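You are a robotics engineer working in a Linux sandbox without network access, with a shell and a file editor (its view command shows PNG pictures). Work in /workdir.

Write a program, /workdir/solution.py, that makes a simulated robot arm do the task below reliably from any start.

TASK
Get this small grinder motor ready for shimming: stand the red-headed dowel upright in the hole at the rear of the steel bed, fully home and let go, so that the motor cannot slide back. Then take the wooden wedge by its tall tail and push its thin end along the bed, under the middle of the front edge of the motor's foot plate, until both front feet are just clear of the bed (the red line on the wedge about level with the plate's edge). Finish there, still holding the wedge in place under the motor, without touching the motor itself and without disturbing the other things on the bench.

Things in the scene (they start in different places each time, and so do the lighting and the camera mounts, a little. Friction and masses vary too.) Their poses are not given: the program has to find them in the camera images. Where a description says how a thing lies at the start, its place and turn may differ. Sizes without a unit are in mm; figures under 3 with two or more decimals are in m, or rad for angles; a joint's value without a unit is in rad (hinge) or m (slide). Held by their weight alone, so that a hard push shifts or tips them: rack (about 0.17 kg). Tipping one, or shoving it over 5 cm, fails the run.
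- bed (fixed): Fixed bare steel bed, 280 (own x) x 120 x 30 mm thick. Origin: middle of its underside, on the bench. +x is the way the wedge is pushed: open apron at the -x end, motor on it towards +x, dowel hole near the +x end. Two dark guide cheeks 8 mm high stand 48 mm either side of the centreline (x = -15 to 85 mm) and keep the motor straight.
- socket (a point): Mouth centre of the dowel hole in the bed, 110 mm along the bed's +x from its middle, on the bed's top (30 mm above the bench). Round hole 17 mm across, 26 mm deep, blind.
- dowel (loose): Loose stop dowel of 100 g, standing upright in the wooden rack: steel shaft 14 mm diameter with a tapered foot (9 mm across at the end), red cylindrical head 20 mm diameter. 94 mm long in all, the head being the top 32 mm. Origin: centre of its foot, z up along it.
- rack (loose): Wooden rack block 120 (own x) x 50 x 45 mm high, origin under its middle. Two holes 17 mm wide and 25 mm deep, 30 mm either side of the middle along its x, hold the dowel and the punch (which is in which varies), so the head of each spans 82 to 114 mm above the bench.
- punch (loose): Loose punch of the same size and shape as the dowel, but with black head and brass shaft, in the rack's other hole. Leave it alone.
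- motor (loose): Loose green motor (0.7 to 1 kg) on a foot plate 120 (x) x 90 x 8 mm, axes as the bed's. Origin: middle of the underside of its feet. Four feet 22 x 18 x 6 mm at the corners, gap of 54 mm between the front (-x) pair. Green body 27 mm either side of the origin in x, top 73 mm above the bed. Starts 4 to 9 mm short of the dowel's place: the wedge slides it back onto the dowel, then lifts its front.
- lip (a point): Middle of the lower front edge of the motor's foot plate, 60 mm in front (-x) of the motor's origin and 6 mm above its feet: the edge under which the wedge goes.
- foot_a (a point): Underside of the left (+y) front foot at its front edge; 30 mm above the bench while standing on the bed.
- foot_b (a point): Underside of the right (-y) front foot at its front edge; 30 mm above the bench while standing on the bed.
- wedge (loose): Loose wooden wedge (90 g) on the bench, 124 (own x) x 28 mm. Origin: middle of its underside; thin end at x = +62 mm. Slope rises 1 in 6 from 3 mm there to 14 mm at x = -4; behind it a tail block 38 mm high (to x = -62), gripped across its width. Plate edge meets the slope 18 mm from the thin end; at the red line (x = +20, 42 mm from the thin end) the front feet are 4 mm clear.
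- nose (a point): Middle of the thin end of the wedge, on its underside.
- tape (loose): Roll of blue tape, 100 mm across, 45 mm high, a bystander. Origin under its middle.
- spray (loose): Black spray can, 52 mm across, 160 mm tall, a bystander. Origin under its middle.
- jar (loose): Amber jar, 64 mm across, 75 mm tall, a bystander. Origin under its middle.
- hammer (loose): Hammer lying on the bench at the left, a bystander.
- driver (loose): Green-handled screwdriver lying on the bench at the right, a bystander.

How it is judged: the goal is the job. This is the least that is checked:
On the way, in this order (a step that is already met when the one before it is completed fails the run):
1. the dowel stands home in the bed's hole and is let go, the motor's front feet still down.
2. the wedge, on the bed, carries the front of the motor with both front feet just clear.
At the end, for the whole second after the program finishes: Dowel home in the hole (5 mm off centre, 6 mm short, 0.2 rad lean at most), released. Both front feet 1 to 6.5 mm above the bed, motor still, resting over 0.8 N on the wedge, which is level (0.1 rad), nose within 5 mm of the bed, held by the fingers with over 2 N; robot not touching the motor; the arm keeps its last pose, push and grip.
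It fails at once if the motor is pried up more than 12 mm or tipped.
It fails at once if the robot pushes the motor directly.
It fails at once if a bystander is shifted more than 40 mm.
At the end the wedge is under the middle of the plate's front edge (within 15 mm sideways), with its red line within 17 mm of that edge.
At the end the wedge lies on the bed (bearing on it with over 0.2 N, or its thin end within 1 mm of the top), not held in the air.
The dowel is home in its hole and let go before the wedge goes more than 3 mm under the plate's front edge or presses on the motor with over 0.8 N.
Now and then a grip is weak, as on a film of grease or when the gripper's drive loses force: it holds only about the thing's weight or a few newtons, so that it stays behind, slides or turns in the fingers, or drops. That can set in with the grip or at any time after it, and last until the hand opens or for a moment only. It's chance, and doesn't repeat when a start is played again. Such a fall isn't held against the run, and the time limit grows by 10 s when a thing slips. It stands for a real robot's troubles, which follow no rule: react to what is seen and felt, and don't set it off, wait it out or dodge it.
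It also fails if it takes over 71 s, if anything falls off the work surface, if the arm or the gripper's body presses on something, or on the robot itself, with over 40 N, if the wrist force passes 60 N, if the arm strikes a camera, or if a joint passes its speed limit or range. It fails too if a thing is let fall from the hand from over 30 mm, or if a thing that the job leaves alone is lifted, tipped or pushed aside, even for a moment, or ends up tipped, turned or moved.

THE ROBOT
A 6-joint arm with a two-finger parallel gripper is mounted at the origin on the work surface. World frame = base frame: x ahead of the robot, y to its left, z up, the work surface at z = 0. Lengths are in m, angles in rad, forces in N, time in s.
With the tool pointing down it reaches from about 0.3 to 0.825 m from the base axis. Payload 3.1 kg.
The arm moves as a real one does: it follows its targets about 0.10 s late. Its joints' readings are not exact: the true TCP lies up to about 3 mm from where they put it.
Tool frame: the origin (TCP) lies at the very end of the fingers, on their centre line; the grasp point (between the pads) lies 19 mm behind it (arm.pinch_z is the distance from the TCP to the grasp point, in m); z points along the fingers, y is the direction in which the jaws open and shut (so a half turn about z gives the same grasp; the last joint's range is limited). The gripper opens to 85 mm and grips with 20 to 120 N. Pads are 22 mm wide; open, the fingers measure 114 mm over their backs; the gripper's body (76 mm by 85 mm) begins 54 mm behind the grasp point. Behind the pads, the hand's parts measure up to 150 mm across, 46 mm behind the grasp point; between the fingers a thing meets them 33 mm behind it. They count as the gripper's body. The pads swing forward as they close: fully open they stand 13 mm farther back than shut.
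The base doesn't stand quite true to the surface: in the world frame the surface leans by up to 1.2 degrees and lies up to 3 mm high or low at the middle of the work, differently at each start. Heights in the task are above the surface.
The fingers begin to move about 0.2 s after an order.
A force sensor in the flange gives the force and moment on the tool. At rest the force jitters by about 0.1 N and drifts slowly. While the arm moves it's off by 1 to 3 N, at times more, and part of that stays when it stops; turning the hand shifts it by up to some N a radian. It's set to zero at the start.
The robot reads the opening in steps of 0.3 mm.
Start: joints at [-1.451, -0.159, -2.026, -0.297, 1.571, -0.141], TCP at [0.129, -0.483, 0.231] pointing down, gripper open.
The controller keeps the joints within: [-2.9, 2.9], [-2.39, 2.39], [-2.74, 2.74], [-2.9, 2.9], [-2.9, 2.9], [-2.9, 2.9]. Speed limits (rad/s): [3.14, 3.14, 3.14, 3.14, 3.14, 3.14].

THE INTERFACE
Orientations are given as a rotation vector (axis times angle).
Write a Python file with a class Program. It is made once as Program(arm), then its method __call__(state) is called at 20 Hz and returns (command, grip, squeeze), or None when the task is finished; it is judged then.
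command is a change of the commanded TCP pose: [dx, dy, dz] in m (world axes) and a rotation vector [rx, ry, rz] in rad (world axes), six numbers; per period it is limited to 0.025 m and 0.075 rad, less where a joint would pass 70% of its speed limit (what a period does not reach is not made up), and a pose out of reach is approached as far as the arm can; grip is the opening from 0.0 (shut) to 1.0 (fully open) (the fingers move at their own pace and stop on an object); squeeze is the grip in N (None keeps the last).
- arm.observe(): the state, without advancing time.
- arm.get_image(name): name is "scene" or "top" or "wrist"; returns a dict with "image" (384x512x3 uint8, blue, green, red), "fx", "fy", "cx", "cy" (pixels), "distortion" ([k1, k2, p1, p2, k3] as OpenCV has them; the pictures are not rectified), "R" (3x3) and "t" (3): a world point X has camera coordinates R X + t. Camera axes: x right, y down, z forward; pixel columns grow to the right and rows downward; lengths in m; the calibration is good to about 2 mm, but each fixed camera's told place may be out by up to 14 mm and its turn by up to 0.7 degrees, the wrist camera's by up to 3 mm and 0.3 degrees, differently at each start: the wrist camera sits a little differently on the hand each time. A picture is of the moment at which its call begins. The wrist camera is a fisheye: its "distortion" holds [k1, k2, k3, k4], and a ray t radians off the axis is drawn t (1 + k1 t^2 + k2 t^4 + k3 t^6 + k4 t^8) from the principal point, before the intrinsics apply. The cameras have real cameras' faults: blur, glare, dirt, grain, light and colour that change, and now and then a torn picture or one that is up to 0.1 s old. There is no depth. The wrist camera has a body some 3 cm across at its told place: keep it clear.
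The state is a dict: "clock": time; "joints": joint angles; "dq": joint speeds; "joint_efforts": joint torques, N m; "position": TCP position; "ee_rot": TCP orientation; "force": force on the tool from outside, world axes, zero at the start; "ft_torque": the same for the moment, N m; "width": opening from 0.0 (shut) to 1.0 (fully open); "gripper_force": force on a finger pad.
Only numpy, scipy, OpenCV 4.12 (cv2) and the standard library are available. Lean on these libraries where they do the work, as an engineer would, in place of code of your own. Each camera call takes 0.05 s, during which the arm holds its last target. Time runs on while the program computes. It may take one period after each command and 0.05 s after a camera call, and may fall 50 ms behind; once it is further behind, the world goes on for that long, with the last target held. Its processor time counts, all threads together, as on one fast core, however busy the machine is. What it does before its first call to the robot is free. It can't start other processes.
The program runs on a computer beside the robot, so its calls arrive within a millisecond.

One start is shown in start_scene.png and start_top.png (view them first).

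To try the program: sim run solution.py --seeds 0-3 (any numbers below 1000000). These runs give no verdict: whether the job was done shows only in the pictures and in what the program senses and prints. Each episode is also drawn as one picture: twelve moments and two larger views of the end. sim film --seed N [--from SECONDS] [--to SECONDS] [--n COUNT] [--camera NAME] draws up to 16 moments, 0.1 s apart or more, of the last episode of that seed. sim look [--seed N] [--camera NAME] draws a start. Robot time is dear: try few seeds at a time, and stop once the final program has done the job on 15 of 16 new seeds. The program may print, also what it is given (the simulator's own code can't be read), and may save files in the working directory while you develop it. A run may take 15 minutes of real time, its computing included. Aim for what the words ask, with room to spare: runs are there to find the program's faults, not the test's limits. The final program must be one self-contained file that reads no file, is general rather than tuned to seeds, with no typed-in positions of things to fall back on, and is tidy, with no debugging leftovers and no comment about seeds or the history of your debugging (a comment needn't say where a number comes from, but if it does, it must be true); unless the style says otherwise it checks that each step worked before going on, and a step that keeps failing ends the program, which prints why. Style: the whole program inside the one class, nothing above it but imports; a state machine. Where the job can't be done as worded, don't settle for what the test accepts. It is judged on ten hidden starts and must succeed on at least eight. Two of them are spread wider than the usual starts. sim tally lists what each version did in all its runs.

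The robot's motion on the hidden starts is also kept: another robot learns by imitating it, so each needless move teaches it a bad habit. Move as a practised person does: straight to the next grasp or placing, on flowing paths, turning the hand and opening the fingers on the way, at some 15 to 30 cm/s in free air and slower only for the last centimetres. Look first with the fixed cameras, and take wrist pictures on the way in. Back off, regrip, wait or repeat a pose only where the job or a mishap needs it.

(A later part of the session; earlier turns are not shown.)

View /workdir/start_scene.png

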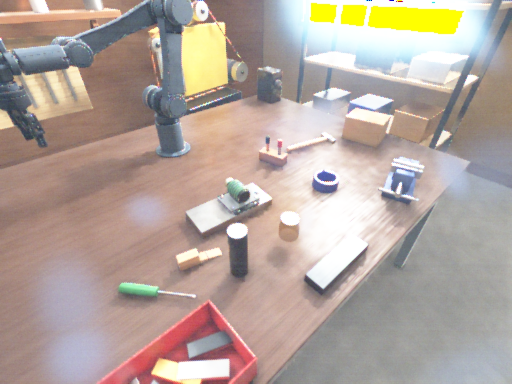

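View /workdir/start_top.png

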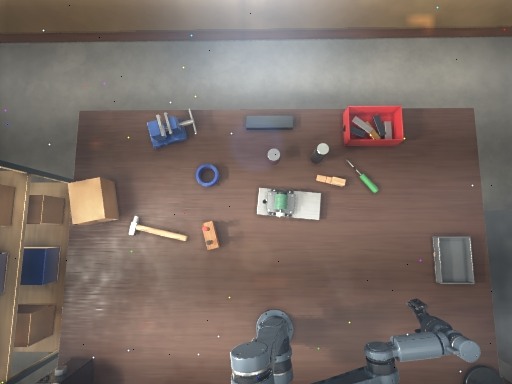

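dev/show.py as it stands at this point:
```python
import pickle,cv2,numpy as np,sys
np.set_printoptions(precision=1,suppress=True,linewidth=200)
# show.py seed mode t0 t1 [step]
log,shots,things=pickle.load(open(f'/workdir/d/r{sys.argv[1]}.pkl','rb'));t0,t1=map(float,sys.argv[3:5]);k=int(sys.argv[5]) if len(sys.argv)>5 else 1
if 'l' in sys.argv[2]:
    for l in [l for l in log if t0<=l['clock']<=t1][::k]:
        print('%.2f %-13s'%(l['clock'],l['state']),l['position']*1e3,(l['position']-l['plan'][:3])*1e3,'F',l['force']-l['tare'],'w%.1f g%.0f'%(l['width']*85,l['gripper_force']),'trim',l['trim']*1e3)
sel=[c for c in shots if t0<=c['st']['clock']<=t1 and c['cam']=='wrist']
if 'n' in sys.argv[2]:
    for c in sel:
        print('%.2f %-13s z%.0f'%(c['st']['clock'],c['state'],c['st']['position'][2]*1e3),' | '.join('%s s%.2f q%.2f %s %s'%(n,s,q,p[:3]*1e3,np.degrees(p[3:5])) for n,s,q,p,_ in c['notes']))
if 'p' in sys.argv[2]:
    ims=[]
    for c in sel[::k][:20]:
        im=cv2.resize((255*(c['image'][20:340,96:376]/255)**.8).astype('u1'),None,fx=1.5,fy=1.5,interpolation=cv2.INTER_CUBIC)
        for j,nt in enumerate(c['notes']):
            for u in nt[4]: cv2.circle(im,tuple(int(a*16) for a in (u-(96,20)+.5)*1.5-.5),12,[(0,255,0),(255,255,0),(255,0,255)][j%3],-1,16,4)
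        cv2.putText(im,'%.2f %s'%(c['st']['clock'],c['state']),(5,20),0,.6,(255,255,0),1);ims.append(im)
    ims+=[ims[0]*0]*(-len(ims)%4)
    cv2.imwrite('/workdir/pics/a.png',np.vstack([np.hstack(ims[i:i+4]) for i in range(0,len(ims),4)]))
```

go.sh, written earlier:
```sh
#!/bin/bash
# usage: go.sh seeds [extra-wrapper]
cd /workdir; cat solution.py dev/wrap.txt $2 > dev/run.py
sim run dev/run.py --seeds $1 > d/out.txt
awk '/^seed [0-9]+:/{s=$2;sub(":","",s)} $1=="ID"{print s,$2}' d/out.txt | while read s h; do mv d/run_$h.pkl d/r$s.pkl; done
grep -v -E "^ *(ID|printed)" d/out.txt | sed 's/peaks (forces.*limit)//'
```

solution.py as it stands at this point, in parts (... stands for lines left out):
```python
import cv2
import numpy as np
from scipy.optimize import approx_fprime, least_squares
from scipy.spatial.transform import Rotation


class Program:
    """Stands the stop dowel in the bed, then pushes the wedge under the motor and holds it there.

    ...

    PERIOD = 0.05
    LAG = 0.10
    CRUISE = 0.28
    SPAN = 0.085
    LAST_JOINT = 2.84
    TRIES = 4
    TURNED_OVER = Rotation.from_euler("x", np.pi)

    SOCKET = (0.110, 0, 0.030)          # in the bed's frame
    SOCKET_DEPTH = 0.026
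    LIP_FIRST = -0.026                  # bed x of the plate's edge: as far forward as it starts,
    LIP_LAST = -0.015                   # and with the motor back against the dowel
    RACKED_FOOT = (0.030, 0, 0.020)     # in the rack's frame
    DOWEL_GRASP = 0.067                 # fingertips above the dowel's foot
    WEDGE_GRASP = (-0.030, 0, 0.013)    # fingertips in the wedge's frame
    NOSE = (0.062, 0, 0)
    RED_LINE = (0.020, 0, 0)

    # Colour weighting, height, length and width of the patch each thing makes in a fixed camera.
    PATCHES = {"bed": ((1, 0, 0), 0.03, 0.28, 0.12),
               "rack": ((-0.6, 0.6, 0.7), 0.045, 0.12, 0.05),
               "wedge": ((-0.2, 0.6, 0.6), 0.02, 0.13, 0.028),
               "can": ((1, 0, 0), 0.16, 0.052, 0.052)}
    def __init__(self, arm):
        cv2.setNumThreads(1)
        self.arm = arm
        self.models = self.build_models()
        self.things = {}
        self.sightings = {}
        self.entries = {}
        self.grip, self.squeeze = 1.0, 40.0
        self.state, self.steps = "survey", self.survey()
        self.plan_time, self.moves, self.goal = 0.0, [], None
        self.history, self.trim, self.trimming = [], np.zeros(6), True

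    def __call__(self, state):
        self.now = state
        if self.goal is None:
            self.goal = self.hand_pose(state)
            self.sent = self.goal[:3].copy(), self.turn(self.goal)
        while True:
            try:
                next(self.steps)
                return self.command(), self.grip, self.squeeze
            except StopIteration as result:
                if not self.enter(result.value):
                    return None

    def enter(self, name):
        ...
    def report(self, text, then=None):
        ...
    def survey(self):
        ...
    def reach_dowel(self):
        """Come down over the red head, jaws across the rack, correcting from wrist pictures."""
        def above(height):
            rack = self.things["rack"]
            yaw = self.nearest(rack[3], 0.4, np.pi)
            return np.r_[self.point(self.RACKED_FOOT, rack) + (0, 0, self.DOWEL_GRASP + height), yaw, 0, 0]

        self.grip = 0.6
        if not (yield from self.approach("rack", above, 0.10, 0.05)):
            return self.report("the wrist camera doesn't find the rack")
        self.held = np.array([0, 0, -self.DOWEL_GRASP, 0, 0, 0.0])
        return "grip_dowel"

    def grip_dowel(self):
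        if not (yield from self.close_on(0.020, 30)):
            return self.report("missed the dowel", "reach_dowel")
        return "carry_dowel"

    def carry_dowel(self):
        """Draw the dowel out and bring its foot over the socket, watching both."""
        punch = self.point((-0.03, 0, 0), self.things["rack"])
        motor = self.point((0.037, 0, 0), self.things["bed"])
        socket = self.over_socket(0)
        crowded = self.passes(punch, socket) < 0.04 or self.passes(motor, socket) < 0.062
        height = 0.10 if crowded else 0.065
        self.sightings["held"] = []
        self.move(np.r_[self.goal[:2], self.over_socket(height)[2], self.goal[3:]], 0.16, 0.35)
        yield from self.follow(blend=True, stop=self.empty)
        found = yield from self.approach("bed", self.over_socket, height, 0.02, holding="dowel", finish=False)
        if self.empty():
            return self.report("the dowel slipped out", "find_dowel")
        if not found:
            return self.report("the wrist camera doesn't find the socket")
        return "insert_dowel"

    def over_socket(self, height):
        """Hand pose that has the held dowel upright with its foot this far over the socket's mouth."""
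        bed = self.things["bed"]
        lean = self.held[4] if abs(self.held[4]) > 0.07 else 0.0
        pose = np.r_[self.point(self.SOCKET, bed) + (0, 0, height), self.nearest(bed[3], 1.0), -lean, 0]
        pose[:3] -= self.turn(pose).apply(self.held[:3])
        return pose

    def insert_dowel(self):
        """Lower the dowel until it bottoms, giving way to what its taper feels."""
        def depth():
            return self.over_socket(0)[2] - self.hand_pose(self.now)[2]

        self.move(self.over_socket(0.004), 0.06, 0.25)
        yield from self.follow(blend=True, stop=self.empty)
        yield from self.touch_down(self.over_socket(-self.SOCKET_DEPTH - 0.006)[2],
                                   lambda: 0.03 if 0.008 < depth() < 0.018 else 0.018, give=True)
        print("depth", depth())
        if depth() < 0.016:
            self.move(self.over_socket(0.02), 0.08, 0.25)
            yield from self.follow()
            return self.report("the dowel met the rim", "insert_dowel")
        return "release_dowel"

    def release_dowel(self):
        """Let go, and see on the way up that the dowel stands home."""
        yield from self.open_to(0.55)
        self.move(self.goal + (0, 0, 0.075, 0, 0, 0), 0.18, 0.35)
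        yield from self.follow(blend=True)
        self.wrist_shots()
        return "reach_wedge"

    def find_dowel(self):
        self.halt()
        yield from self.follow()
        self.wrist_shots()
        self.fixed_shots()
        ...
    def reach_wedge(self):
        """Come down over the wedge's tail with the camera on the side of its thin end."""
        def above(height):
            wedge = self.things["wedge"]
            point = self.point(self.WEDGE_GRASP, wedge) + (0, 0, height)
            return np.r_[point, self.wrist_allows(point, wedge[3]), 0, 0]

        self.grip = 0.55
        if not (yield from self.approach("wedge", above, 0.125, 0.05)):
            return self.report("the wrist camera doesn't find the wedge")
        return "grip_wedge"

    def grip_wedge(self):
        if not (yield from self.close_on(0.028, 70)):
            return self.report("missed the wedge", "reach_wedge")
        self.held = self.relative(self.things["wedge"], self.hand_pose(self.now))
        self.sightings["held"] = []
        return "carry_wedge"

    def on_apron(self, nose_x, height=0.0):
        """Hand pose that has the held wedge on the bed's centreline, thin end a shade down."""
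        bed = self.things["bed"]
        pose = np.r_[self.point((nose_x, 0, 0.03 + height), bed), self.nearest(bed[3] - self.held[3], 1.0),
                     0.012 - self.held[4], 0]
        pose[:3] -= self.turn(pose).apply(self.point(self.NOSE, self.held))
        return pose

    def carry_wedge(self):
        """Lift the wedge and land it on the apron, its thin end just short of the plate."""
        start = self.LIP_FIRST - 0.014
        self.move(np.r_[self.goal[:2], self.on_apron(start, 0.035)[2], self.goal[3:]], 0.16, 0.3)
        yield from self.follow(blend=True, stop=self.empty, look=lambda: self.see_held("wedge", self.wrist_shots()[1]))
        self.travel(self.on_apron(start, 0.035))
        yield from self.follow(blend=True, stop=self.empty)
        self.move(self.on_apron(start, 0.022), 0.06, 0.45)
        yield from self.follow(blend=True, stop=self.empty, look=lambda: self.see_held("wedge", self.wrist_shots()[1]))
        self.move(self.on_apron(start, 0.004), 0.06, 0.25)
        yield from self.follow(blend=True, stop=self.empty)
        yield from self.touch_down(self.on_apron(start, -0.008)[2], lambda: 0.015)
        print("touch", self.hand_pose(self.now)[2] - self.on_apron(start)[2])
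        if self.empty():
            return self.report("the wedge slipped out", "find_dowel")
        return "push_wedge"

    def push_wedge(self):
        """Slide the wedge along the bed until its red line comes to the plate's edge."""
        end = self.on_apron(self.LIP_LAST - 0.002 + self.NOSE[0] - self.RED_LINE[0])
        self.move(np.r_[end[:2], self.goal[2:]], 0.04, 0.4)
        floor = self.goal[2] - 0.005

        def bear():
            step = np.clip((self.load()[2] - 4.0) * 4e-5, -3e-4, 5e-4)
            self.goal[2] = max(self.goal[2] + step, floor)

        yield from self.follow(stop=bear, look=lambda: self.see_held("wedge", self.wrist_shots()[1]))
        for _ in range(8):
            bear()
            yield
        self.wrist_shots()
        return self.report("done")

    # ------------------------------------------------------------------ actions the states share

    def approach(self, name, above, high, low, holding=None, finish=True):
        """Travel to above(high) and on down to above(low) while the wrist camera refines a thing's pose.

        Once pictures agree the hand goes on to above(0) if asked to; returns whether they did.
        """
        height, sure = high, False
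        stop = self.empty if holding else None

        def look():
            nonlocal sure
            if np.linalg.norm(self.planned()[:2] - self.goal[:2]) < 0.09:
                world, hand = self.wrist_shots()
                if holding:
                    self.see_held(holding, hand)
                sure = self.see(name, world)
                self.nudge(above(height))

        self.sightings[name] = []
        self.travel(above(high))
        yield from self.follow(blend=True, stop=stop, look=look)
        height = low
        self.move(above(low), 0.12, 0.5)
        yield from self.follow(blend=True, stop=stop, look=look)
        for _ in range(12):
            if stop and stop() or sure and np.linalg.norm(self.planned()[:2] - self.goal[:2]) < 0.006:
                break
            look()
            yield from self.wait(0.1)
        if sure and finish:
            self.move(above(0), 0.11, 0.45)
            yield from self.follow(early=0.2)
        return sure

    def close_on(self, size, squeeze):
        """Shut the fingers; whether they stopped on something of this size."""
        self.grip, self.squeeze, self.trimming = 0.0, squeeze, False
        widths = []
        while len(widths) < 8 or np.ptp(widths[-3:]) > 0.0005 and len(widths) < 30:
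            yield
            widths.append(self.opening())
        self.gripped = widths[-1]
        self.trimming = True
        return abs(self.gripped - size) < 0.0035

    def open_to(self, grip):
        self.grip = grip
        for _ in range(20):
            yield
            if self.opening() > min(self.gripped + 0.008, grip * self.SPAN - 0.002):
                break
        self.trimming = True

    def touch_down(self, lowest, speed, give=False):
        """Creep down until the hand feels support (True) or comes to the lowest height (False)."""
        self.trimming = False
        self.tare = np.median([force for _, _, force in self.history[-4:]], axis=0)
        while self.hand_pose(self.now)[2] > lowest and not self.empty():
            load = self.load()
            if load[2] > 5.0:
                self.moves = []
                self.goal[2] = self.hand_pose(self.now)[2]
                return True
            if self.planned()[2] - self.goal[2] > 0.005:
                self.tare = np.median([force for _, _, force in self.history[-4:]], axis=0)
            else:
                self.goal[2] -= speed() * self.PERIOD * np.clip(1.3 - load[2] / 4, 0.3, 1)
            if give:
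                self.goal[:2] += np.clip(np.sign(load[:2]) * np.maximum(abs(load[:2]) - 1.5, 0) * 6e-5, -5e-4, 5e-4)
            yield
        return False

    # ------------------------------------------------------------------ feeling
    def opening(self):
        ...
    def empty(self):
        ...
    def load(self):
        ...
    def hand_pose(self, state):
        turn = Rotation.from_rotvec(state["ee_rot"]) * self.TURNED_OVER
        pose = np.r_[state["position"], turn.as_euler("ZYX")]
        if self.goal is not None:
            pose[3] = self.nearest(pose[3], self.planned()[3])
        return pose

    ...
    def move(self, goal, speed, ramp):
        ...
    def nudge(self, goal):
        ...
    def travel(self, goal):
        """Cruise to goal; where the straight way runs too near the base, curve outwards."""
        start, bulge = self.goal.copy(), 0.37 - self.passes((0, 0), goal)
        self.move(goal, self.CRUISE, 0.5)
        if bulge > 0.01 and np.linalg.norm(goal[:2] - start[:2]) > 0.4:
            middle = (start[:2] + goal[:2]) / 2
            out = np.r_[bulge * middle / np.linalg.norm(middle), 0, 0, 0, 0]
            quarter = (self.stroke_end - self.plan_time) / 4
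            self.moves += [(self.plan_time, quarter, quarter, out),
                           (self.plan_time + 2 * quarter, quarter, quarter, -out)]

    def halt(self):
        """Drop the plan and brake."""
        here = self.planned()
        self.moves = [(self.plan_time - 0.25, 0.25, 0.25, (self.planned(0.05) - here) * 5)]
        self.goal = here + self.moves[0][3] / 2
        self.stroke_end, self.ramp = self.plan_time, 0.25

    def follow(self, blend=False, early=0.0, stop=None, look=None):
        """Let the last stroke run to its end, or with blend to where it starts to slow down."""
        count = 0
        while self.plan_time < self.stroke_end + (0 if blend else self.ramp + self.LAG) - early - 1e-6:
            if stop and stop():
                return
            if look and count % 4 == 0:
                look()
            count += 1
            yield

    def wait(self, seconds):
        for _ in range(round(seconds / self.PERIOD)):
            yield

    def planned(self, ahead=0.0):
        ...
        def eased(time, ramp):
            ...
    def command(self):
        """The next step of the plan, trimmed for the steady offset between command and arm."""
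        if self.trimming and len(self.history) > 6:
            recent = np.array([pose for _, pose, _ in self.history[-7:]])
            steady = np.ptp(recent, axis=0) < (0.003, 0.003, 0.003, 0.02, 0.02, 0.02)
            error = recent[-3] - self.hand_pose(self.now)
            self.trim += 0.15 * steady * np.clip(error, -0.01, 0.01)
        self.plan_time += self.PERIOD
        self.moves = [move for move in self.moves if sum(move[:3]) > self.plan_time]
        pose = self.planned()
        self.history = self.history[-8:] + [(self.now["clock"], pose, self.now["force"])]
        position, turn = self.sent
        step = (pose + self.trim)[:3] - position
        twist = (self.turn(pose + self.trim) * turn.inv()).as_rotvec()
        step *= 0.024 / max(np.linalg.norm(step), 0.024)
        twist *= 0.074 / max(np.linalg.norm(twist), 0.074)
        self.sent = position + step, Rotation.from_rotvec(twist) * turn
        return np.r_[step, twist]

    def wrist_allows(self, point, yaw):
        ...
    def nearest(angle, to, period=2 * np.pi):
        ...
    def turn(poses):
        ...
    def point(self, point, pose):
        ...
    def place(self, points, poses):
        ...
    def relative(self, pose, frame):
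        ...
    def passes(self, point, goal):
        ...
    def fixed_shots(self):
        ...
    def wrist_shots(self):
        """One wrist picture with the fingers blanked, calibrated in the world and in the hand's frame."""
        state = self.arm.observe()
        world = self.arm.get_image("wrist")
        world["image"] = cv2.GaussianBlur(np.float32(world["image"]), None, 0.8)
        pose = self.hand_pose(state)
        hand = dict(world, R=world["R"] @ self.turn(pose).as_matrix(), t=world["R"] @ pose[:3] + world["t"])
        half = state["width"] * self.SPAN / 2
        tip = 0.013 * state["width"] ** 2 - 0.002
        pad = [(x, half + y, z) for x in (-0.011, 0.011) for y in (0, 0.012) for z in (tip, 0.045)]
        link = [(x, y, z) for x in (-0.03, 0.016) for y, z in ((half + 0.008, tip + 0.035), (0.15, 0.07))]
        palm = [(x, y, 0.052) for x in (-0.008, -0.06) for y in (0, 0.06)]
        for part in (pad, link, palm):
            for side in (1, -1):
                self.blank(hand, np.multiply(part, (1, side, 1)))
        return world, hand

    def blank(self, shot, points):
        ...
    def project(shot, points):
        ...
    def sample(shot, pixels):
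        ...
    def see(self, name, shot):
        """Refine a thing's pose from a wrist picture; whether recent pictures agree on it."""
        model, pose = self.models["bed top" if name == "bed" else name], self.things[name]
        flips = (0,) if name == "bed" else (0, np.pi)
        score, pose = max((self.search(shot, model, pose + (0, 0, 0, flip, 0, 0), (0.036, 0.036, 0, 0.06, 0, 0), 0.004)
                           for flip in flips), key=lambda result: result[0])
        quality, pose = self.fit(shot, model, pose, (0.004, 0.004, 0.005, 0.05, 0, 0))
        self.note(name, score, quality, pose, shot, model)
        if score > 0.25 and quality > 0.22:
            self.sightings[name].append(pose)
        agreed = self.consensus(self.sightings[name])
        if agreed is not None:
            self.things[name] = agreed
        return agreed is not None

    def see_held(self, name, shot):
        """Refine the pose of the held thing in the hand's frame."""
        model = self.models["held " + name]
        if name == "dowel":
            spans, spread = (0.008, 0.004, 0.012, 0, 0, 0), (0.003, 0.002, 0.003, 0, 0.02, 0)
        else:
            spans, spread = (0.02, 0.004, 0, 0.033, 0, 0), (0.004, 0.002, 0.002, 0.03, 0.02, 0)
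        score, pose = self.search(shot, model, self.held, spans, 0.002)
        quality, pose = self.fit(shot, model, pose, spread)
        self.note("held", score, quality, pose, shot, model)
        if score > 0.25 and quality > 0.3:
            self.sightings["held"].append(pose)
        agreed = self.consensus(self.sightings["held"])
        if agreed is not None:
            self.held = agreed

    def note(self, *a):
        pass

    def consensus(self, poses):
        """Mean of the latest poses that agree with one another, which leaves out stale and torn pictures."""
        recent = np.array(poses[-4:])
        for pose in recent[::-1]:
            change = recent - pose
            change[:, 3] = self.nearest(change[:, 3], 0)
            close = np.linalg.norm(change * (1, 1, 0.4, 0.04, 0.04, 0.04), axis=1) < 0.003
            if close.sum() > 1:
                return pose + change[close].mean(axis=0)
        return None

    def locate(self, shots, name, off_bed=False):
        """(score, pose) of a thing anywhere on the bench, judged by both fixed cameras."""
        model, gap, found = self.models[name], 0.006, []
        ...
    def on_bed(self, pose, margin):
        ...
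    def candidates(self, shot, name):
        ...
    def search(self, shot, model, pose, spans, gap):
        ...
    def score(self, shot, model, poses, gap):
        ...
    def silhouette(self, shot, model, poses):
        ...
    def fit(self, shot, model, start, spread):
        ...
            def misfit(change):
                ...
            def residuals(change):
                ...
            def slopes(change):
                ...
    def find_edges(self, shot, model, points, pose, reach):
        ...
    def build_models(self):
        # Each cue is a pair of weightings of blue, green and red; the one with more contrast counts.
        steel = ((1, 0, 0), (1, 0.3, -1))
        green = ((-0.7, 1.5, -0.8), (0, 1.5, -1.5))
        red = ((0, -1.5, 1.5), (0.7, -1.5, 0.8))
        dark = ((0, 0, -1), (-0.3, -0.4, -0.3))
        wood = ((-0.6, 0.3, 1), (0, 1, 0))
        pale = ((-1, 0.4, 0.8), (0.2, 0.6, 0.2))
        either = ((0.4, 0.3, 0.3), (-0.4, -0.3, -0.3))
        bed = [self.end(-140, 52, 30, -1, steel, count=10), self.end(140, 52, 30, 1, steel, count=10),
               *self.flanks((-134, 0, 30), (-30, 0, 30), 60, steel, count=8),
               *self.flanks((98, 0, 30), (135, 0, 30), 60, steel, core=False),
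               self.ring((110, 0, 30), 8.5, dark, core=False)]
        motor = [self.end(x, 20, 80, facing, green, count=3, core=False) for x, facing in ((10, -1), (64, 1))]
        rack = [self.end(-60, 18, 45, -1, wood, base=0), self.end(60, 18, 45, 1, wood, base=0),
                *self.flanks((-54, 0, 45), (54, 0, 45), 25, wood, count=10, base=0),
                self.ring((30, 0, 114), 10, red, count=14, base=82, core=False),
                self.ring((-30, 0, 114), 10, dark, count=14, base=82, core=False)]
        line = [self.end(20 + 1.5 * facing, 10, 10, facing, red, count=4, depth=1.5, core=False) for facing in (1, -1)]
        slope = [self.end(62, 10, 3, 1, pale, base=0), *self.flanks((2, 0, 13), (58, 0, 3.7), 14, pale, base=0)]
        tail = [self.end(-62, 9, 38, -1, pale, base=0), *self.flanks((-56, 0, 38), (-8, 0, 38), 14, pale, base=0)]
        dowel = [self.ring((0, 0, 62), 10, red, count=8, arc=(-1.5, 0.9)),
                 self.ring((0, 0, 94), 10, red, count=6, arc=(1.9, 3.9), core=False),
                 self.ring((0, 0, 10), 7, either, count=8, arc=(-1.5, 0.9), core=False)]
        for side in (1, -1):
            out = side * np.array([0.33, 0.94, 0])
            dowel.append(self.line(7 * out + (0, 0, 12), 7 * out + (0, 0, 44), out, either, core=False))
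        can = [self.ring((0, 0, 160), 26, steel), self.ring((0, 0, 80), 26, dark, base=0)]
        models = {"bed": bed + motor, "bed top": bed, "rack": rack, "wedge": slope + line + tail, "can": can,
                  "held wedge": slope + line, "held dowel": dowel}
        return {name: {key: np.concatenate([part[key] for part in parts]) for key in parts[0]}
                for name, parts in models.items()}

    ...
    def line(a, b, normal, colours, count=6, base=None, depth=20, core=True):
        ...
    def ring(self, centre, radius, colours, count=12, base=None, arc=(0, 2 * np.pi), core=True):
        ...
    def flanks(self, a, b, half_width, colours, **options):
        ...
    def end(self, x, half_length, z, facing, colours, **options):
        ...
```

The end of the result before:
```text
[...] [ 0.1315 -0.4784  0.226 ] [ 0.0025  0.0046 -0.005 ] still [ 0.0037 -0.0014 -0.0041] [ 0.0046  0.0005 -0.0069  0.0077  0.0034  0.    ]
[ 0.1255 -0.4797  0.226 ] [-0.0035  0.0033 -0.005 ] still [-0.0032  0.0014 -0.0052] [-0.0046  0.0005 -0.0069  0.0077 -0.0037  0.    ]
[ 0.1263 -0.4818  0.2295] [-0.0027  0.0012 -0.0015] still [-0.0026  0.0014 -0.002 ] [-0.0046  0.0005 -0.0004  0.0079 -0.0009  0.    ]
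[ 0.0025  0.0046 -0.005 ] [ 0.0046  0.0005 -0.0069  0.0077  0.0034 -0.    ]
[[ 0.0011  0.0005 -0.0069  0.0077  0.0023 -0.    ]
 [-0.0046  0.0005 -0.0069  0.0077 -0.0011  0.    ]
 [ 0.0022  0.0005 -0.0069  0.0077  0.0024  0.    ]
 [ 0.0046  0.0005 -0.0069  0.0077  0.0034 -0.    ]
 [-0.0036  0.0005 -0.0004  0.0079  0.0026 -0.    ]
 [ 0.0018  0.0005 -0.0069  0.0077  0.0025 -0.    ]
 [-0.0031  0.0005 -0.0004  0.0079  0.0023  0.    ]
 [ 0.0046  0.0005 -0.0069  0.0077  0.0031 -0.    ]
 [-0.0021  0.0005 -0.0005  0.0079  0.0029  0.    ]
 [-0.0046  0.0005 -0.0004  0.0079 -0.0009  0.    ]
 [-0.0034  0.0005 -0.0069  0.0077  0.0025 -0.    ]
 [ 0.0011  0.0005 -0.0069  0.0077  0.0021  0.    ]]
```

```bash
cd /workdir; cat > dev/idn2.py <<'E'
import pickle,numpy as np,cv2
np.set_printoptions(precision=4,suppress=True,linewidth=200)
def ik(p):
    r=np.sqrt(p[:,0]**2+p[:,1]**2-.0703**2);q1=np.arctan2(p[:,1],p[:,0])-np.arctan2(.0703,r)
    r=r-.2078;z=p[:,2]-.0027;d=np.hypot(r,z);l1,l2=.3381,.3567
    a=np.arctan2(r,z)-np.arccos((l1**2+d*d-l2**2)/(2*l1*d));q3=-np.arccos((d*d-l1**2-l2**2)/(2*l1*l2))
    return np.c_[q1,a,q3,np.pi/2-a+q3-np.pi/2*0]
img=np.full((1500,1700,3),255,'u1')
for k,f in enumerate(['r3','c18']):
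    g=pickle.load(open(f'd/{f}.pkl','rb'))[0]
    t=np.array([l['clock'] for l in g]);q=np.array([l['joints'] for l in g])[:,:4]
    if f[0]=='r':
        c=np.cumsum([l['cmd'][0][:3] for l in g[:-1]],0)+[.129,-.483,.231]
    else: c=np.array([l['cmd'] for l in g[1:]])-g[0]['position']+[.129,-.483,.231]
    qc=ik(c);qc[:,3]-=np.median(qc[:,3]-q[1:,3]);tc=t[1:]
    T=np.r_[tc-.05+1e-4,tc];V=np.r_[np.r_[qc[:1],qc[:-1]],qc];o=np.argsort(T)
    for j in range(4):
        ref=np.interp(t-.1,T[o],V[o,j]);e=q[:,j]-ref;v=np.gradient(ref,t);y0=90+185*(4*k+j)
        cv2.line(img,(0,y0),(1700,y0),(180,180,180))
        for s,col in((e*3500,(0,0,255)),(v*130,(255,0,0))): cv2.polylines(img,[np.int32(np.c_[t*75,y0-s])],False,col,1,16)
cv2.imwrite('pics/a.png',img)
E
python3 dev/idn2.py
```

View /workdir/pics/a.png

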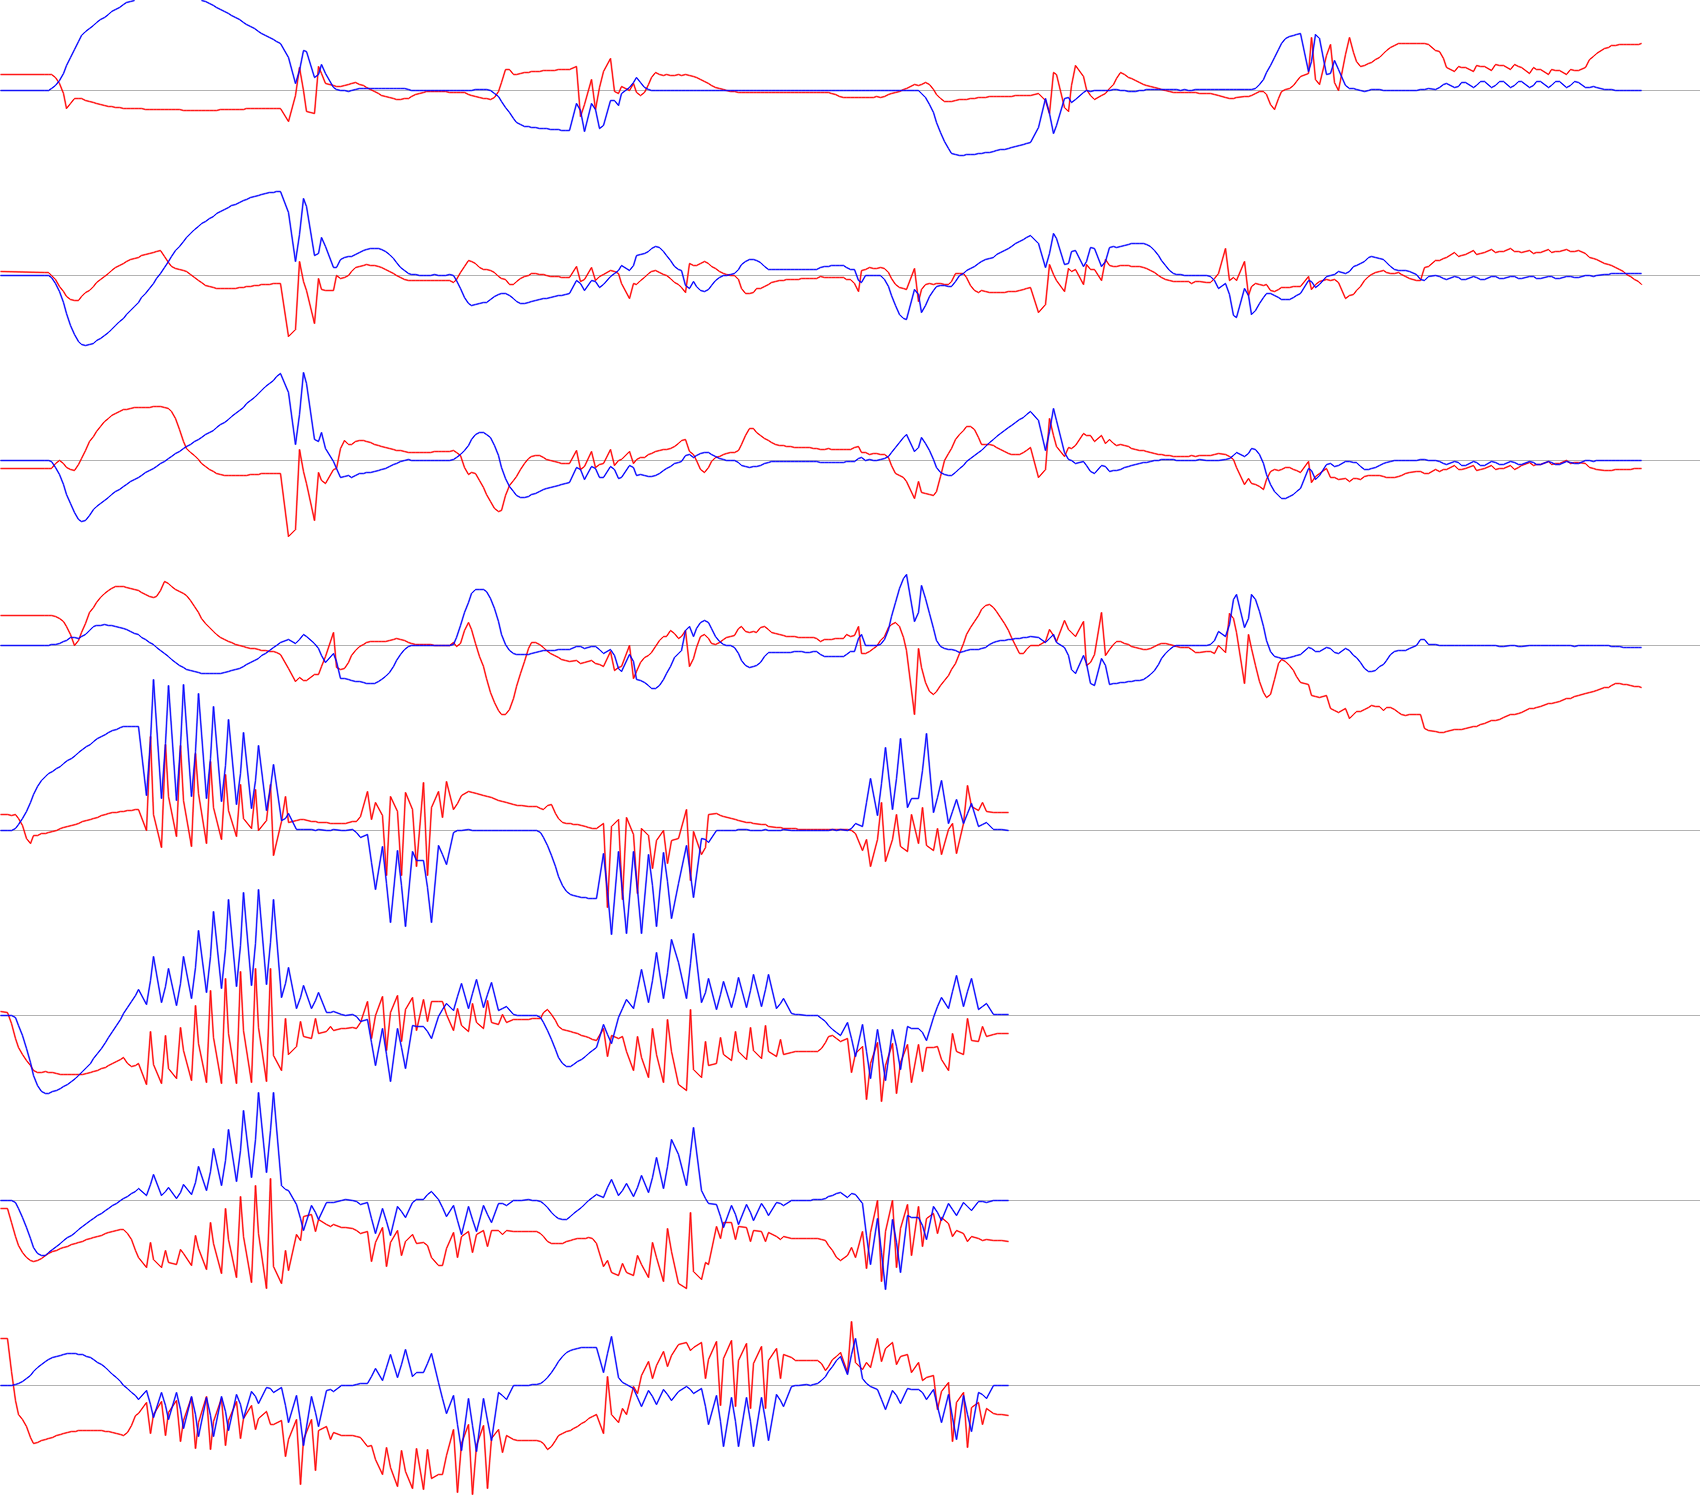

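```bash
cd /workdir; cat > dev/ed.py <<'E'
import re
class Ed:
    def __init__(s): s.t=open('/workdir/solution.py').read()
    def rep(s,a,b):
        assert s.t.count(a)==1,(s.t.count(a),a); s.t=s.t.replace(a,b)
    def fn(s,name,new):
        m=re.search(r'(    @staticmethod\n)?    def %s\(.*?\n(?=\n    (def |@|# ---)|\Z)'%name,s.t,re.S); assert m,name
        s.t=s.t[:m.start()]+(new.strip('\n')+'\n' if new else '')+s.t[m.end()+(0 if new else 1):]
    def save(s): open('/workdir/solution.py','w').write(s.t)
E
cat > dev/e1.py <<'E'
from ed import Ed
e=Ed()
e.rep('''    TURNED_OVER =''','''    START = (0.129, -0.483, 0.231, -1.310, 0, 0)    # the pose the arm is commanded to at the start
    TURNED_OVER =''')
e.rep('''        self.plan_time, self.moves, self.goal = 0.0, [], None
        self.history, self.trim, self.trimming = [], np.zeros(6), True
''','''        self.plan_time, self.moves, self.goal = 0.0, [], np.array(self.START)
        self.sent = self.goal[:3].copy(), self.turn(self.goal)
        self.history, self.trim, self.touching = [], np.zeros(6), False
        self.last_look = 0.0
''')
e.rep('''        if self.goal is None:
            self.goal = self.hand_pose(state)
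            self.sent = self.goal[:3].copy(), self.turn(self.goal)
''','')
e.rep('''        if self.goal is not None:
            pose[3] =''','''        pose[3] =''')
e.rep('''        if self.trimming and len(self.history) > 6:
            recent = np.array([pose for _, pose, _ in self.history[-7:]])
            steady = np.ptp(recent, axis=0) < (0.003, 0.003, 0.003, 0.02, 0.02, 0.02)
            error = recent[-3] - self.hand_pose(self.now)
            self.trim += 0.15 * steady * np.clip(error, -0.01, 0.01)
''','''        self.trim *= 0.8
        if not self.touching and len(self.history) > 4:
            recent = np.array([pose for pose, _ in self.history[-4:]])
            steady = np.ptp(recent[:, :3], axis=0) < 0.004
            self.trim[:3] += 0.2 * steady * np.clip(recent[-3, :3] - self.now["position"], -0.004, 0.004)
''')
e.rep('trimmed for the steady offset between command and arm','with a little extra along axes on which friction holds the arm back')
e.rep('[(self.now["clock"], pose, self.now["force"])]','[(pose, self.now["force"])]')
e.fn('follow','''
    def follow(self, blend=False, early=0.0, stop=None, look=None):
        """Let the last stroke run to its end, or with blend to where it starts to slow down."""
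        while self.plan_time < self.stroke_end + (0 if blend else self.ramp + self.LAG) - early - 1e-6:
            if stop and stop():
                return
            if look and self.now["clock"] > self.last_look + 0.22:
                look()
            yield
''')
e.rep('''        world = self.arm.get_image("wrist")
''','''        self.last_look = state["clock"]
        world = self.arm.get_image("wrist")
''')
e.rep('''        half = state["width"]''','''        world["image"] = hand["image"].copy()
        half = state["width"]''')
e.rep('self.blank(hand, np.multiply(part, (1, side, 1)))','self.blank(world, self.place(np.multiply(part, (1, side, 1)), pose))')
e.rep('One wrist picture with the fingers blanked, calibrated in the world and in the hand\'s frame.','One wrist picture twice: in the world with the fingers blanked, and in the hand\'s frame.')
e.fn('approach','''
    def approach(self, name, above, high, low, holding=None):
        """Travel to above(high) and on down to above(low) while the wrist camera refines a thing's pose.

        Returns whether the pictures agreed on it, with the hand still under way.
        """
        height, sure = high, False
        stop = self.empty if holding else None

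        def look():
            nonlocal sure
            if np.linalg.norm(self.planned()[:2] - self.goal[:2]) < 0.075:
                world, hand = self.wrist_shots()
                if holding:
                    self.see_held(holding, hand)
                    self.blank(world, self.place(self.place(self.DOWEL_HULL, self.held), self.hand_pose(self.now)))
                sure = self.see(name, world)
                self.nudge(above(height))

        self.sightings[name] = []
        self.travel(above(high))
        yield from self.follow(blend=True, stop=stop, look=look)
        height = low
        self.move(above(low), 0.12, 0.55)
        yield from self.follow(blend=True, stop=stop, look=look)
        for _ in range(40):
            if stop and stop() or sure and np.linalg.norm(self.planned()[:2] - self.goal[:2]) < 0.008:
                break
            if self.now["clock"] > self.last_look + 0.17:
                look()
            yield
        return sure
''')
e.rep('''    WEDGE_GRASP = (-0.030''','''    DOWEL_HULL = [(x, y, z) for x in (-0.009, 0.009) for y in (-0.009, 0.009) for z in (0.004, 0.094)]
    WEDGE_GRASP = (-0.029''')
e.rep('''        self.held = np.array([0, 0, -self.DOWEL_GRASP, 0, 0, 0.0])
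''','''        self.move(above(0), 0.11, 0.45)
        yield from self.follow(early=0.25)
''')
e.rep('''"reach_dowel")
        return "carry_dowel"''','''"reach_dowel")
        foot = np.r_[self.point(self.RACKED_FOOT, self.things["rack"]), self.goal[3:]]
        self.held = self.relative(foot, self.hand_pose(self.now)) * (1, 0, 1, 0, 0, 0)
        return "carry_dowel"''')
e.rep(', holding="dowel", finish=False',', holding="dowel"')
e.rep('''doesn't find the wedge")
''','''doesn't find the wedge")
        self.move(above(0), 0.11, 0.45)
        yield from self.follow(early=0.25)
''')
e.rep('self.held = self.relative(self.things["wedge"], self.hand_pose(self.now))','self.held = self.relative(self.things["wedge"], self.hand_pose(self.now)) * (1, 0, 1, 0, 1, 0)')
e.rep('''        self.grip, self.squeeze, self.trimming = 0.0, squeeze, False''','''        self.grip, self.squeeze = 0.0, squeeze''')
e.rep('''        self.gripped = widths[-1]
        self.trimming = True
''','''        self.gripped = widths[-1]
''')
e.rep('''                break
        self.trimming = True''','''                break
        self.touching = False''')
e.fn('insert_dowel','''
    def insert_dowel(self):
        """Lower the dowel until it bottoms, giving way to what its taper feels."""
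        def depth():
            return self.over_socket(0)[2] - self.now["position"][2]

        def speed():
            if depth() < -0.002 and np.linalg.norm(self.now["position"][:2] - self.goal[:2]) > 0.002:
                return 0.006
            return 0.045 if 0.004 < depth() < 0.016 else 0.025

        self.move(self.over_socket(0.008), 0.06, 0.25)
        yield from self.follow(blend=True, stop=self.empty)
        yield from self.touch_down(self.over_socket(-self.SOCKET_DEPTH - 0.007)[2], speed, give=True)
        print("depth", depth(), self.load())
        if self.empty():
            return self.report("the dowel slipped out", "find_dowel")
        if depth() < 0.016:
            self.touching = False
            self.move(self.over_socket(0.02), 0.08, 0.25)
            yield from self.follow()
            return self.report("the dowel met the rim", "insert_dowel")
        return "release_dowel"
''')
e.fn('touch_down','''
    def touch_down(self, lowest, speed, give=False):
        """Creep down until the hand feels support or comes to the lowest height."""
        self.tare = np.median([force for _, force in self.history[-6:]], axis=0)
        while self.now["position"][2] > lowest and not self.empty():
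            load = self.load()
            self.touching = self.touching or np.linalg.norm(load) > 2.5
            if load[2] > 4.5:
                self.moves, self.goal[2] = [], self.now["position"][2] - 0.0005
                return
            self.goal[2] -= speed() * self.PERIOD * np.clip(1.4 - load[2] / 4, 0.3, 1)
            if give:
                self.goal[:2] += np.clip((load[:2] - np.clip(load[:2], -2, 2)) * 1e-4, -5e-4, 5e-4)
            yield
''')
e.fn('push_wedge','''
    def push_wedge(self):
        """Slide the wedge along the bed until its red line comes to the plate's edge."""
        end = self.on_apron(self.LIP_LAST - 0.003 + self.NOSE[0] - self.RED_LINE[0])
        self.move(np.r_[end[:2], self.goal[2:]], 0.045, 0.4)
        floor = self.goal[2] - 0.005

        def bear():
            step = np.clip((self.load()[2] - 5.0) * 4e-5, -3e-4, 3e-4)
            self.goal[2] = max(min(self.goal[2] + step, self.now["position"][2] + 0.0005), floor)

        yield from self.follow(stop=bear, look=lambda: print(self.read_wedge(self.wrist_shots()[1])))
        for _ in range(8):
            bear()
            yield
        print(self.read_wedge(self.wrist_shots()[1]), self.load())
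        return self.report("done")
''')
e.rep('0.012 - self.held[4], 0]','0.008 - self.held[4], 0]')
e.rep('self.move(self.on_apron(start, 0.004), 0.06, 0.25)','self.move(self.on_apron(start, 0.008), 0.06, 0.25)')
e.rep('lambda: 0.015)','lambda: 0.02)')
e.fn('see_held','''
    def see_held(self, name, shot):
        """Refine the pose of the held thing in the hand's frame."""
        model = self.models["held " + name]
        if name == "dowel":
            spans, spread = (0.008, 0.004, 0.016, 0, 0, 0), (0.003, 0.002, 0.003, 0, 0, 0)
        else:
            spans, spread = (0.02, 0.004, 0, 0.033, 0, 0), (0.004, 0.002, 0.002, 0.03, 0, 0)
        score, pose = self.search(shot, model, self.held, spans, 0.002)
        quality, pose = self.fit(shot, model, pose, spread)
        if score > 0.25 and quality > 0.5:
            self.sightings["held"].append(pose)
        agreed = self.consensus(self.sightings["held"])
        if agreed is not None:
            self.held = agreed

    def read_wedge(self, shot):
        """Where the red line and the plate's edge lie along the held wedge's x; None for one not seen."""
        xs = np.arange(-0.012, 0.066, 0.0005)
        strip = np.stack(np.meshgrid(xs, np.linspace(-0.009, 0.009, 9), 0.010), axis=-1)[:, :, 0]
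        pixels = self.project(shot, self.place(strip, self.held))
        blue, green, red = np.median(self.sample(shot, pixels), axis=0).T
        redness, warmth = (red - green) / (red + 30), (red - blue) / (red + 30)
        ridge = redness[7:-7] - np.maximum(redness[:-14], redness[14:])
        step = np.minimum(warmth[:-14], warmth[4:-10]) - np.maximum(warmth[10:-4], warmth[14:])
        step = gaussian_filter1d(step, 2)
        return [round(xs[7 + np.argmax(cue)], 4) if np.max(cue) > 0.06 else None for cue in (ridge, step)], ridge.max().round(2), step.max().round(2)
''')
e.rep('from scipy.optimize','from scipy.ndimage import gaussian_filter1d\nfrom scipy.optimize')
e.fn('note','')
e.rep('''        self.note(name, score, quality, pose, shot, model)
''','')
e.rep('''        if agreed is not None:
            self.things[name] = agreed
''','''        if agreed is not None:
            # What is left of the fixed cameras' error is much the same for things not yet seen closely.
            shift = agreed[:2] - self.things[name][:2]
            for other in self.things.keys() - self.sightings.keys():
                self.things[other][:2] += shift
            self.things[name] = agreed
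''')
a=e.t.index('        dowel = [self.ring((0, 0, 62)');b=e.t.index('        can = [')
e.t=e.t[:a]+'''        out = np.array([0.33, 0.94, 0])
        dowel = [self.ring((0, 0, 62), 10, red, count=10, arc=(-1.0, 1.1)),
                 self.ring((0, 0, 94), 10, red, count=10, arc=(1.4, 3.5)),
                 self.line(10 * out + (0, 0, 65), 10 * out + (0, 0, 91), out, red)]
'''+e.t[b:]
e.rep('self.move(goal, self.CRUISE, 0.5)','self.move(goal, self.CRUISE, 0.6)')
e.save()
E
cd dev; python3 e1.py; cd ..; dev/go.sh 0-3; for s in 0 1 2 3; do python3 dev/show.py $s n 0 17|grep -v push; done
```

```text
seed 0: ran (19.92 s, 0.32 s of it while the program computed)
  : {'wrist_N': 9.58, 'joint_speed': 0.49}
    depth 0.010201713231085277 [-0.35939391  0.38657577  5.13311002]
    13.2 s, insert_dowel: the dowel met the rim
    depth 0.010335770969355756 [-1.52603257 -0.66919153  6.87572926]
    15.0 s, insert_dowel: the dowel met the rim
    depth 0.010152970517517318 [-0.32000089 -0.52572481  6.39595079]
    16.8 s, insert_dowel: the dowel met the rim
    depth 0.010310444636187813 [-1.17023488 -0.25199698  6.58611549]
    18.6 s, insert_dowel: the dowel met the rim
    18.6 s, insert_dowel: giving up: insert_dowel was tried 4 times
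    reach_dowel@0.0 grip_dowel@7.8 carry_dowel@8.3 insert_dowel@11.0 insert_dowel@13.2 insert_dowel@15.0 insert_dowel@16.8 insert_dowel@18.6
seed 1: ran (23.07 s, 0.38 s of it while the program computed)
  : {'wrist_N': 10.67, 'joint_speed': 0.45}
    depth 0.03321956136950001 [-1.04031952 -3.67141212  1.86621796]
    touch 0.00024222097960383687
    ([np.float64(0.02), np.float64(0.062)], np.float32(0.47), np.float32(0.26))
    ([np.float64(0.02), np.float64(0.062)], np.float32(0.47), np.float32(0.28))
    ([np.float64(0.02), np.float64(0.062)], np.float32(0.47), np.float32(0.26))
    ([np.float64(0.02), np.float64(0.062)], np.float32(0.47), np.float32(0.24))
    ([np.float64(0.02), np.float64(0.0225)], np.float32(0.47), np.float32(0.08))
    ([np.float64(0.02), np.float64(0.057)], np.float32(0.47), np.float32(0.45))
    ([np.float64(0.02), np.float64(0.048)], np.float32(0.47), np.float32(0.43))
    ([np.float64(0.02), np.float64(0.044)], np.float32(0.47), np.float32(0.42))
    ([np.float64(0.02), np.float64(0.0415)], np.float32(0.47), np.float32(0.42))
    ([np.float64(0.02), np.float64(0.0365)], np.float32(0.48), np.float32(0.42))
    ([np.float64(0.02), np.float64(0.036)], np.float32(0.48), np.float32(0.42)) [ 1.78837782 -5.07458779  8.83777545]
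    21.7 s, push_wedge: done
    reach_dowel@0.0 grip_dowel@5.2 carry_dowel@5.8 insert_dowel@8.6 release_dowel@10.4 reach_wedge@11.1 grip_wedge@14.9 carry_wedge@15.4 push_wedge@18.9 None@21.7
seed 2: ran (22.97 s, 0.32 s of it while the program computed)
  : {'wrist_N': 12.36, 'joint_speed': 0.47}
    depth 0.03424889135916022 [-2.79285794 -3.6470007   1.35442069]
    touch -0.0021774627534030325
    ([np.float64(0.02), np.float64(0.062)], np.float32(0.27), np.float32(0.29))
    ([np.float64(0.02), np.float64(0.062)], np.float32(0.31), np.float32(0.3))
    ([np.float64(0.02), np.float64(0.062)], np.float32(0.3), np.float32(0.3))
    ([np.float64(0.02), np.float64(0.062)], np.float32(0.3), np.float32(0.29))
    ([np.float64(0.02), np.float64(0.062)], np.float32(0.28), np.float32(0.26))
    ([np.float64(0.02), np.float64(0.056)], np.float32(0.22), np.float32(0.15))
    ([np.float64(0.02), np.float64(0.046)], np.float32(0.14), np.float32(0.12))
    ([np.float64(0.02), np.float64(0.042)], np.float32(0.12), np.float32(0.09))
    ([np.float64(0.02), np.float64(0.0385)], np.float32(0.14), np.float32(0.1))
    ([np.float64(0.02), np.float64(0.034)], np.float32(0.14), np.float32(0.07))
    ([np.float64(0.02), np.float64(0.033)], np.float32(0.14), np.float32(0.08)) [-0.63874603 -3.56159922  5.61526757]
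    21.6 s, push_wedge: done
    reach_dowel@0.0 grip_dowel@5.4 carry_dowel@6.0 insert_dowel@8.5 release_dowel@10.6 reach_wedge@11.4 grip_wedge@15.0 carry_wedge@15.5 push_wedge@18.8 None@21.6
seed 3: ran (17.04 s, 0.24 s of it while the program computed)
  : {'wrist_N': 12.3, 'joint_speed': 0.48}
    depth 0.01011009512627166 [-2.17215763 -0.2041559   8.53399971]
    10.2 s, insert_dowel: the dowel met the rim
    depth 0.010115702243333455 [-1.59035288  0.04191947  5.25191008]
    12.0 s, insert_dowel: the dowel met the rim
    depth 0.010129125941985964 [-1.36849729  0.03199646  5.40214987]
    13.9 s, insert_dowel: the dowel met the rim
    depth 0.010143554861358886 [-1.14509983 -0.30369033  5.41696085]
    15.7 s, insert_dowel: the dowel met the rim
    15.7 s, insert_dowel: giving up: insert_dowel was tried 4 times
    reach_dowel@0.0 grip_dowel@5.3 carry_dowel@5.8 insert_dowel@8.4 insert_dowel@10.2 insert_dowel@12.0 insert_dowel@13.9 insert_dowel@15.7
seed 0 drawn, picture: /workdir/pics/film_69_0.png
seed 1 drawn, picture: /workdir/pics/film_69_1.png
seed 2 drawn, picture: /workdir/pics/film_69_2.png
seed 3 drawn, picture: /workdir/pics/film_69_3.png
4 run
3.97 reach_dowel   z191 rack s0.31 q0.18 [526.5 323.5  -1.4] [336.7   0. ]
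4.22 reach_dowel   z188 rack s0.40 q0.44 [535.6 329.6   2. ] [337.5   0. ]
4.47 reach_dowel   z177 rack s0.33 q0.33 [529.9 330.1   4.6] [336.2   0. ]
4.67 reach_dowel   z166 rack s0.33 q0.22 [523.1 332.8   0.8] [515.5   0. ]
4.87 reach_dowel   z156 rack s0.35 q0.25 [529.9 330.1   3.3] [516.1   0. ]
5.07 reach_dowel   z144 rack s0.32 q0.19 [530.2 329.9  -0.2] [515.8   0. ]
5.27 reach_dowel   z139 rack s0.31 q0.19 [536.4 326.7  -0.6] [336.2   0. ]
5.47 reach_dowel   z137 rack s0.31 q0.23 [536.7 325.5   1.6] [338.1   0. ]
5.67 reach_dowel   z137 rack s0.31 q0.18 [530.2 330.1  -0.7] [335.5   0. ]
5.87 reach_dowel   z137 rack s0.31 q0.20 [529.6 329.6  -2.7] [336.3   0. ]
6.07 reach_dowel   z137 rack s0.31 q0.20 [530.3 330.2  -0.3] [335.4   0. ]
6.27 reach_dowel   z137 rack s0.31 q0.22 [530.5 330.3   0.7] [335.3   0. ]
6.47 reach_dowel   z137 rack s0.31 q0.22 [536.6 325.4   0.4] [338.2   0. ]
6.67 reach_dowel   z137 rack s0.31 q0.23 [537.1 327.   -1. ] [335.6   0. ]
6.87 reach_dowel   z137 rack s0.31 q0.26 [536.7 326.2  -0.8] [337.2   0. ]
10.12 carry_dowel   z163 held dowel s0.61 q0.92 [-10.    0.3 -68.7] [0. 0.] | bed top s0.33 q0.33 [661.8 -43.5   2.4] [73.1  0. ]
10.37 carry_dowel   z163 held dowel s0.56 q0.94 [-10.1   0.5 -68.7] [0. 0.] | bed top s0.31 q0.20 [658.3 -40.9   3. ] [70.9  0. ]
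10.62 carry_dowel   z161 held dowel s0.59 q1.00 [-10.9   0.6 -69.9] [0. 0.] | bed top s0.37 q0.41 [662.5 -43.3   7.1] [73.3  0. ]
10.87 carry_dowel   z152 held dowel s0.57 q0.92 [-10.4   0.6 -69.4] [0. 0.] | bed top s0.37 q0.44 [663.5 -43.6   6.6] [73.7  0. ]
3.77 reach_dowel   z191 rack s0.37 q0.76 [533.1 269.9  -0.9] [181.9   0. ]
4.03 reach_dowel   z188 rack s0.39 q0.83 [532.9 268.3  -0.6] [181.8   0. ]
4.28 reach_dowel   z178 rack s0.40 q0.95 [532.7 267.6  -1.6] [181.4   0. ]
7.42 carry_dowel   z162 held dowel s0.63 q0.92 [ -3.6   3.8 -76.1] [0. 0.] | bed top s0.37 q0.43 [629.1   4.5  -1.8] [107.4   0. ]
7.67 carry_dowel   z162 held dowel s0.56 q0.58 [ -0.7   1.3 -68.5] [0. 0.] | bed top s0.32 q0.35 [626.6   2.9  -0.5] [106.   0.]
7.92 carry_dowel   z162 held dowel s0.56 q0.56 [  0.5   1.3 -69.2] [0. 0.] | bed top s0.32 q0.35 [622.6   1.8   0.3] [103.9   0. ]
8.18 carry_dowel   z161 held dowel s0.53 q0.34 [ -1.4  -0.4 -71.8] [0. 0.] | bed top s0.39 q0.40 [625.   1.  -0.] [104.8   0. ]
8.43 carry_dowel   z154 held dowel s0.57 q0.79 [ -2.3   2.2 -73. ] [0. 0.] | bed top s0.42 q0.43 [627.6   1.   -0.1] [105.8   0. ]
11.12 release_dowel z94 
13.28 reach_wedge   z140 wedge s0.33 q0.86 [ 412.9 -417.2    0. ] [118.8   0. ]
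13.53 reach_wedge   z138 wedge s0.32 q1.00 [ 413.  -417.4   -0. ] [118.5   0. ]
13.78 reach_wedge   z129 wedge s0.32 q1.00 [ 413.3 -417.1    0.9] [118.4   0. ]
14.03 reach_wedge   z111 wedge s0.29 q1.00 [ 413.5 -417.     1.3] [118.6   0. ]
15.38 carry_wedge   z14 held wedge s0.53 q1.00 [ 28.3   5.6 -11.6] [ 5.  -0.1]
15.62 carry_wedge   z14 held wedge s0.53 q1.00 [ 28.3   5.6 -11.6] [ 5.  -0.1]
15.88 carry_wedge   z34 held wedge s0.63 q1.00 [ 28.4   4.9 -10.1] [ 5.9 -0.1]
3.92 reach_dowel   z191 rack s0.38 q0.52 [532.6 315.4   2.1] [343.6   0. ]
4.17 reach_dowel   z190 rack s0.35 q0.64 [530.8 316.6  -0.9] [344.4   0. ]
4.42 reach_dowel   z180 rack s0.37 q0.77 [532.5 315.5   1.8] [342.7   0. ]
7.62 carry_dowel   z162 held dowel s0.61 q1.00 [ -4.5   2.4 -78.8] [0. 0.] | bed top s0.32 q0.36 [587.6  12.1  -1.3] [77.1  0. ]
7.87 carry_dowel   z162 held dowel s0.61 q0.96 [ -2.9   1.6 -75.3] [0. 0.] | bed top s0.26 q0.06 [593.9  48.1  -0.9] [75.1  0. ]
8.12 carry_dowel   z162 held dowel s0.64 q0.96 [ -2.9   1.1 -74.7] [0. 0.] | bed top s0.41 q0.47 [586.6  12.9   0.7] [75.9  0. ]
8.37 carry_dowel   z164 held dowel s0.63 q0.96 [ -0.5  -0.  -69.6] [0. 0.] | bed top s0.40 q0.49 [587.3  12.5   0.3] [76.  0.]
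11.37 release_dowel z96 
13.47 reach_wedge   z140 wedge s0.37 q0.22 [ 469.4 -341.5   -0. ] [229.7   0. ]
13.72 reach_wedge   z137 wedge s0.39 q0.73 [ 442.5 -374.9   -6.7] [49.5  0. ]
13.97 reach_wedge   z126 wedge s0.41 q0.90 [ 442.7 -375.1   -7. ] [49.8  0. ]
15.47 carry_wedge   z6 held wedge s0.58 q0.96 [ 27.5  -0.  -12.3] [-1.1  0. ]
15.72 carry_wedge   z6 held wedge s0.58 q1.00 [ 27.5  -0.1 -12.3] [-0.8  0. ]
15.97 carry_wedge   z29 held wedge s0.59 q1.00 [ 27.6  -0.3 -11.7] [-0.7  0. ]
3.84 reach_dowel   z191 rack s0.32 q0.77 [601.5 312.2   1.3] [184.   0.]
4.09 reach_dowel   z189 rack s0.38 q0.77 [601.1 311.1   0.7] [180.8   0. ]
4.34 reach_dowel   z177 rack s0.38 q0.80 [600.9 309.5   1. ] [181.2   0. ]
7.54 carry_dowel   z162 held dowel s0.63 q0.88 [ -4.3   1.2 -76. ] [0. 0.] | bed top s0.23 q0.17 [579.5 -28.4   0.4] [96.9  0. ]
7.79 carry_dowel   z162 held dowel s0.64 q1.00 [ -3.9   1.  -75.2] [0. 0.] | bed top s0.27 q0.26 [572.5 -28.    0.6] [93.2  0. ]
8.04 carry_dowel   z162 held dowel s0.64 q1.00 [ -2.5   0.4 -72.5] [0. 0.] | bed top s0.40 q0.43 [570.8 -28.8  -0.6] [92.3  0. ]
8.29 carry_dowel   z161 held dowel s0.64 q1.00 [ -5.5   2.  -78.5] [0. 0.] | bed top s0.43 q0.45 [571.6 -29.1  -0.3] [92.7  0. ]
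```

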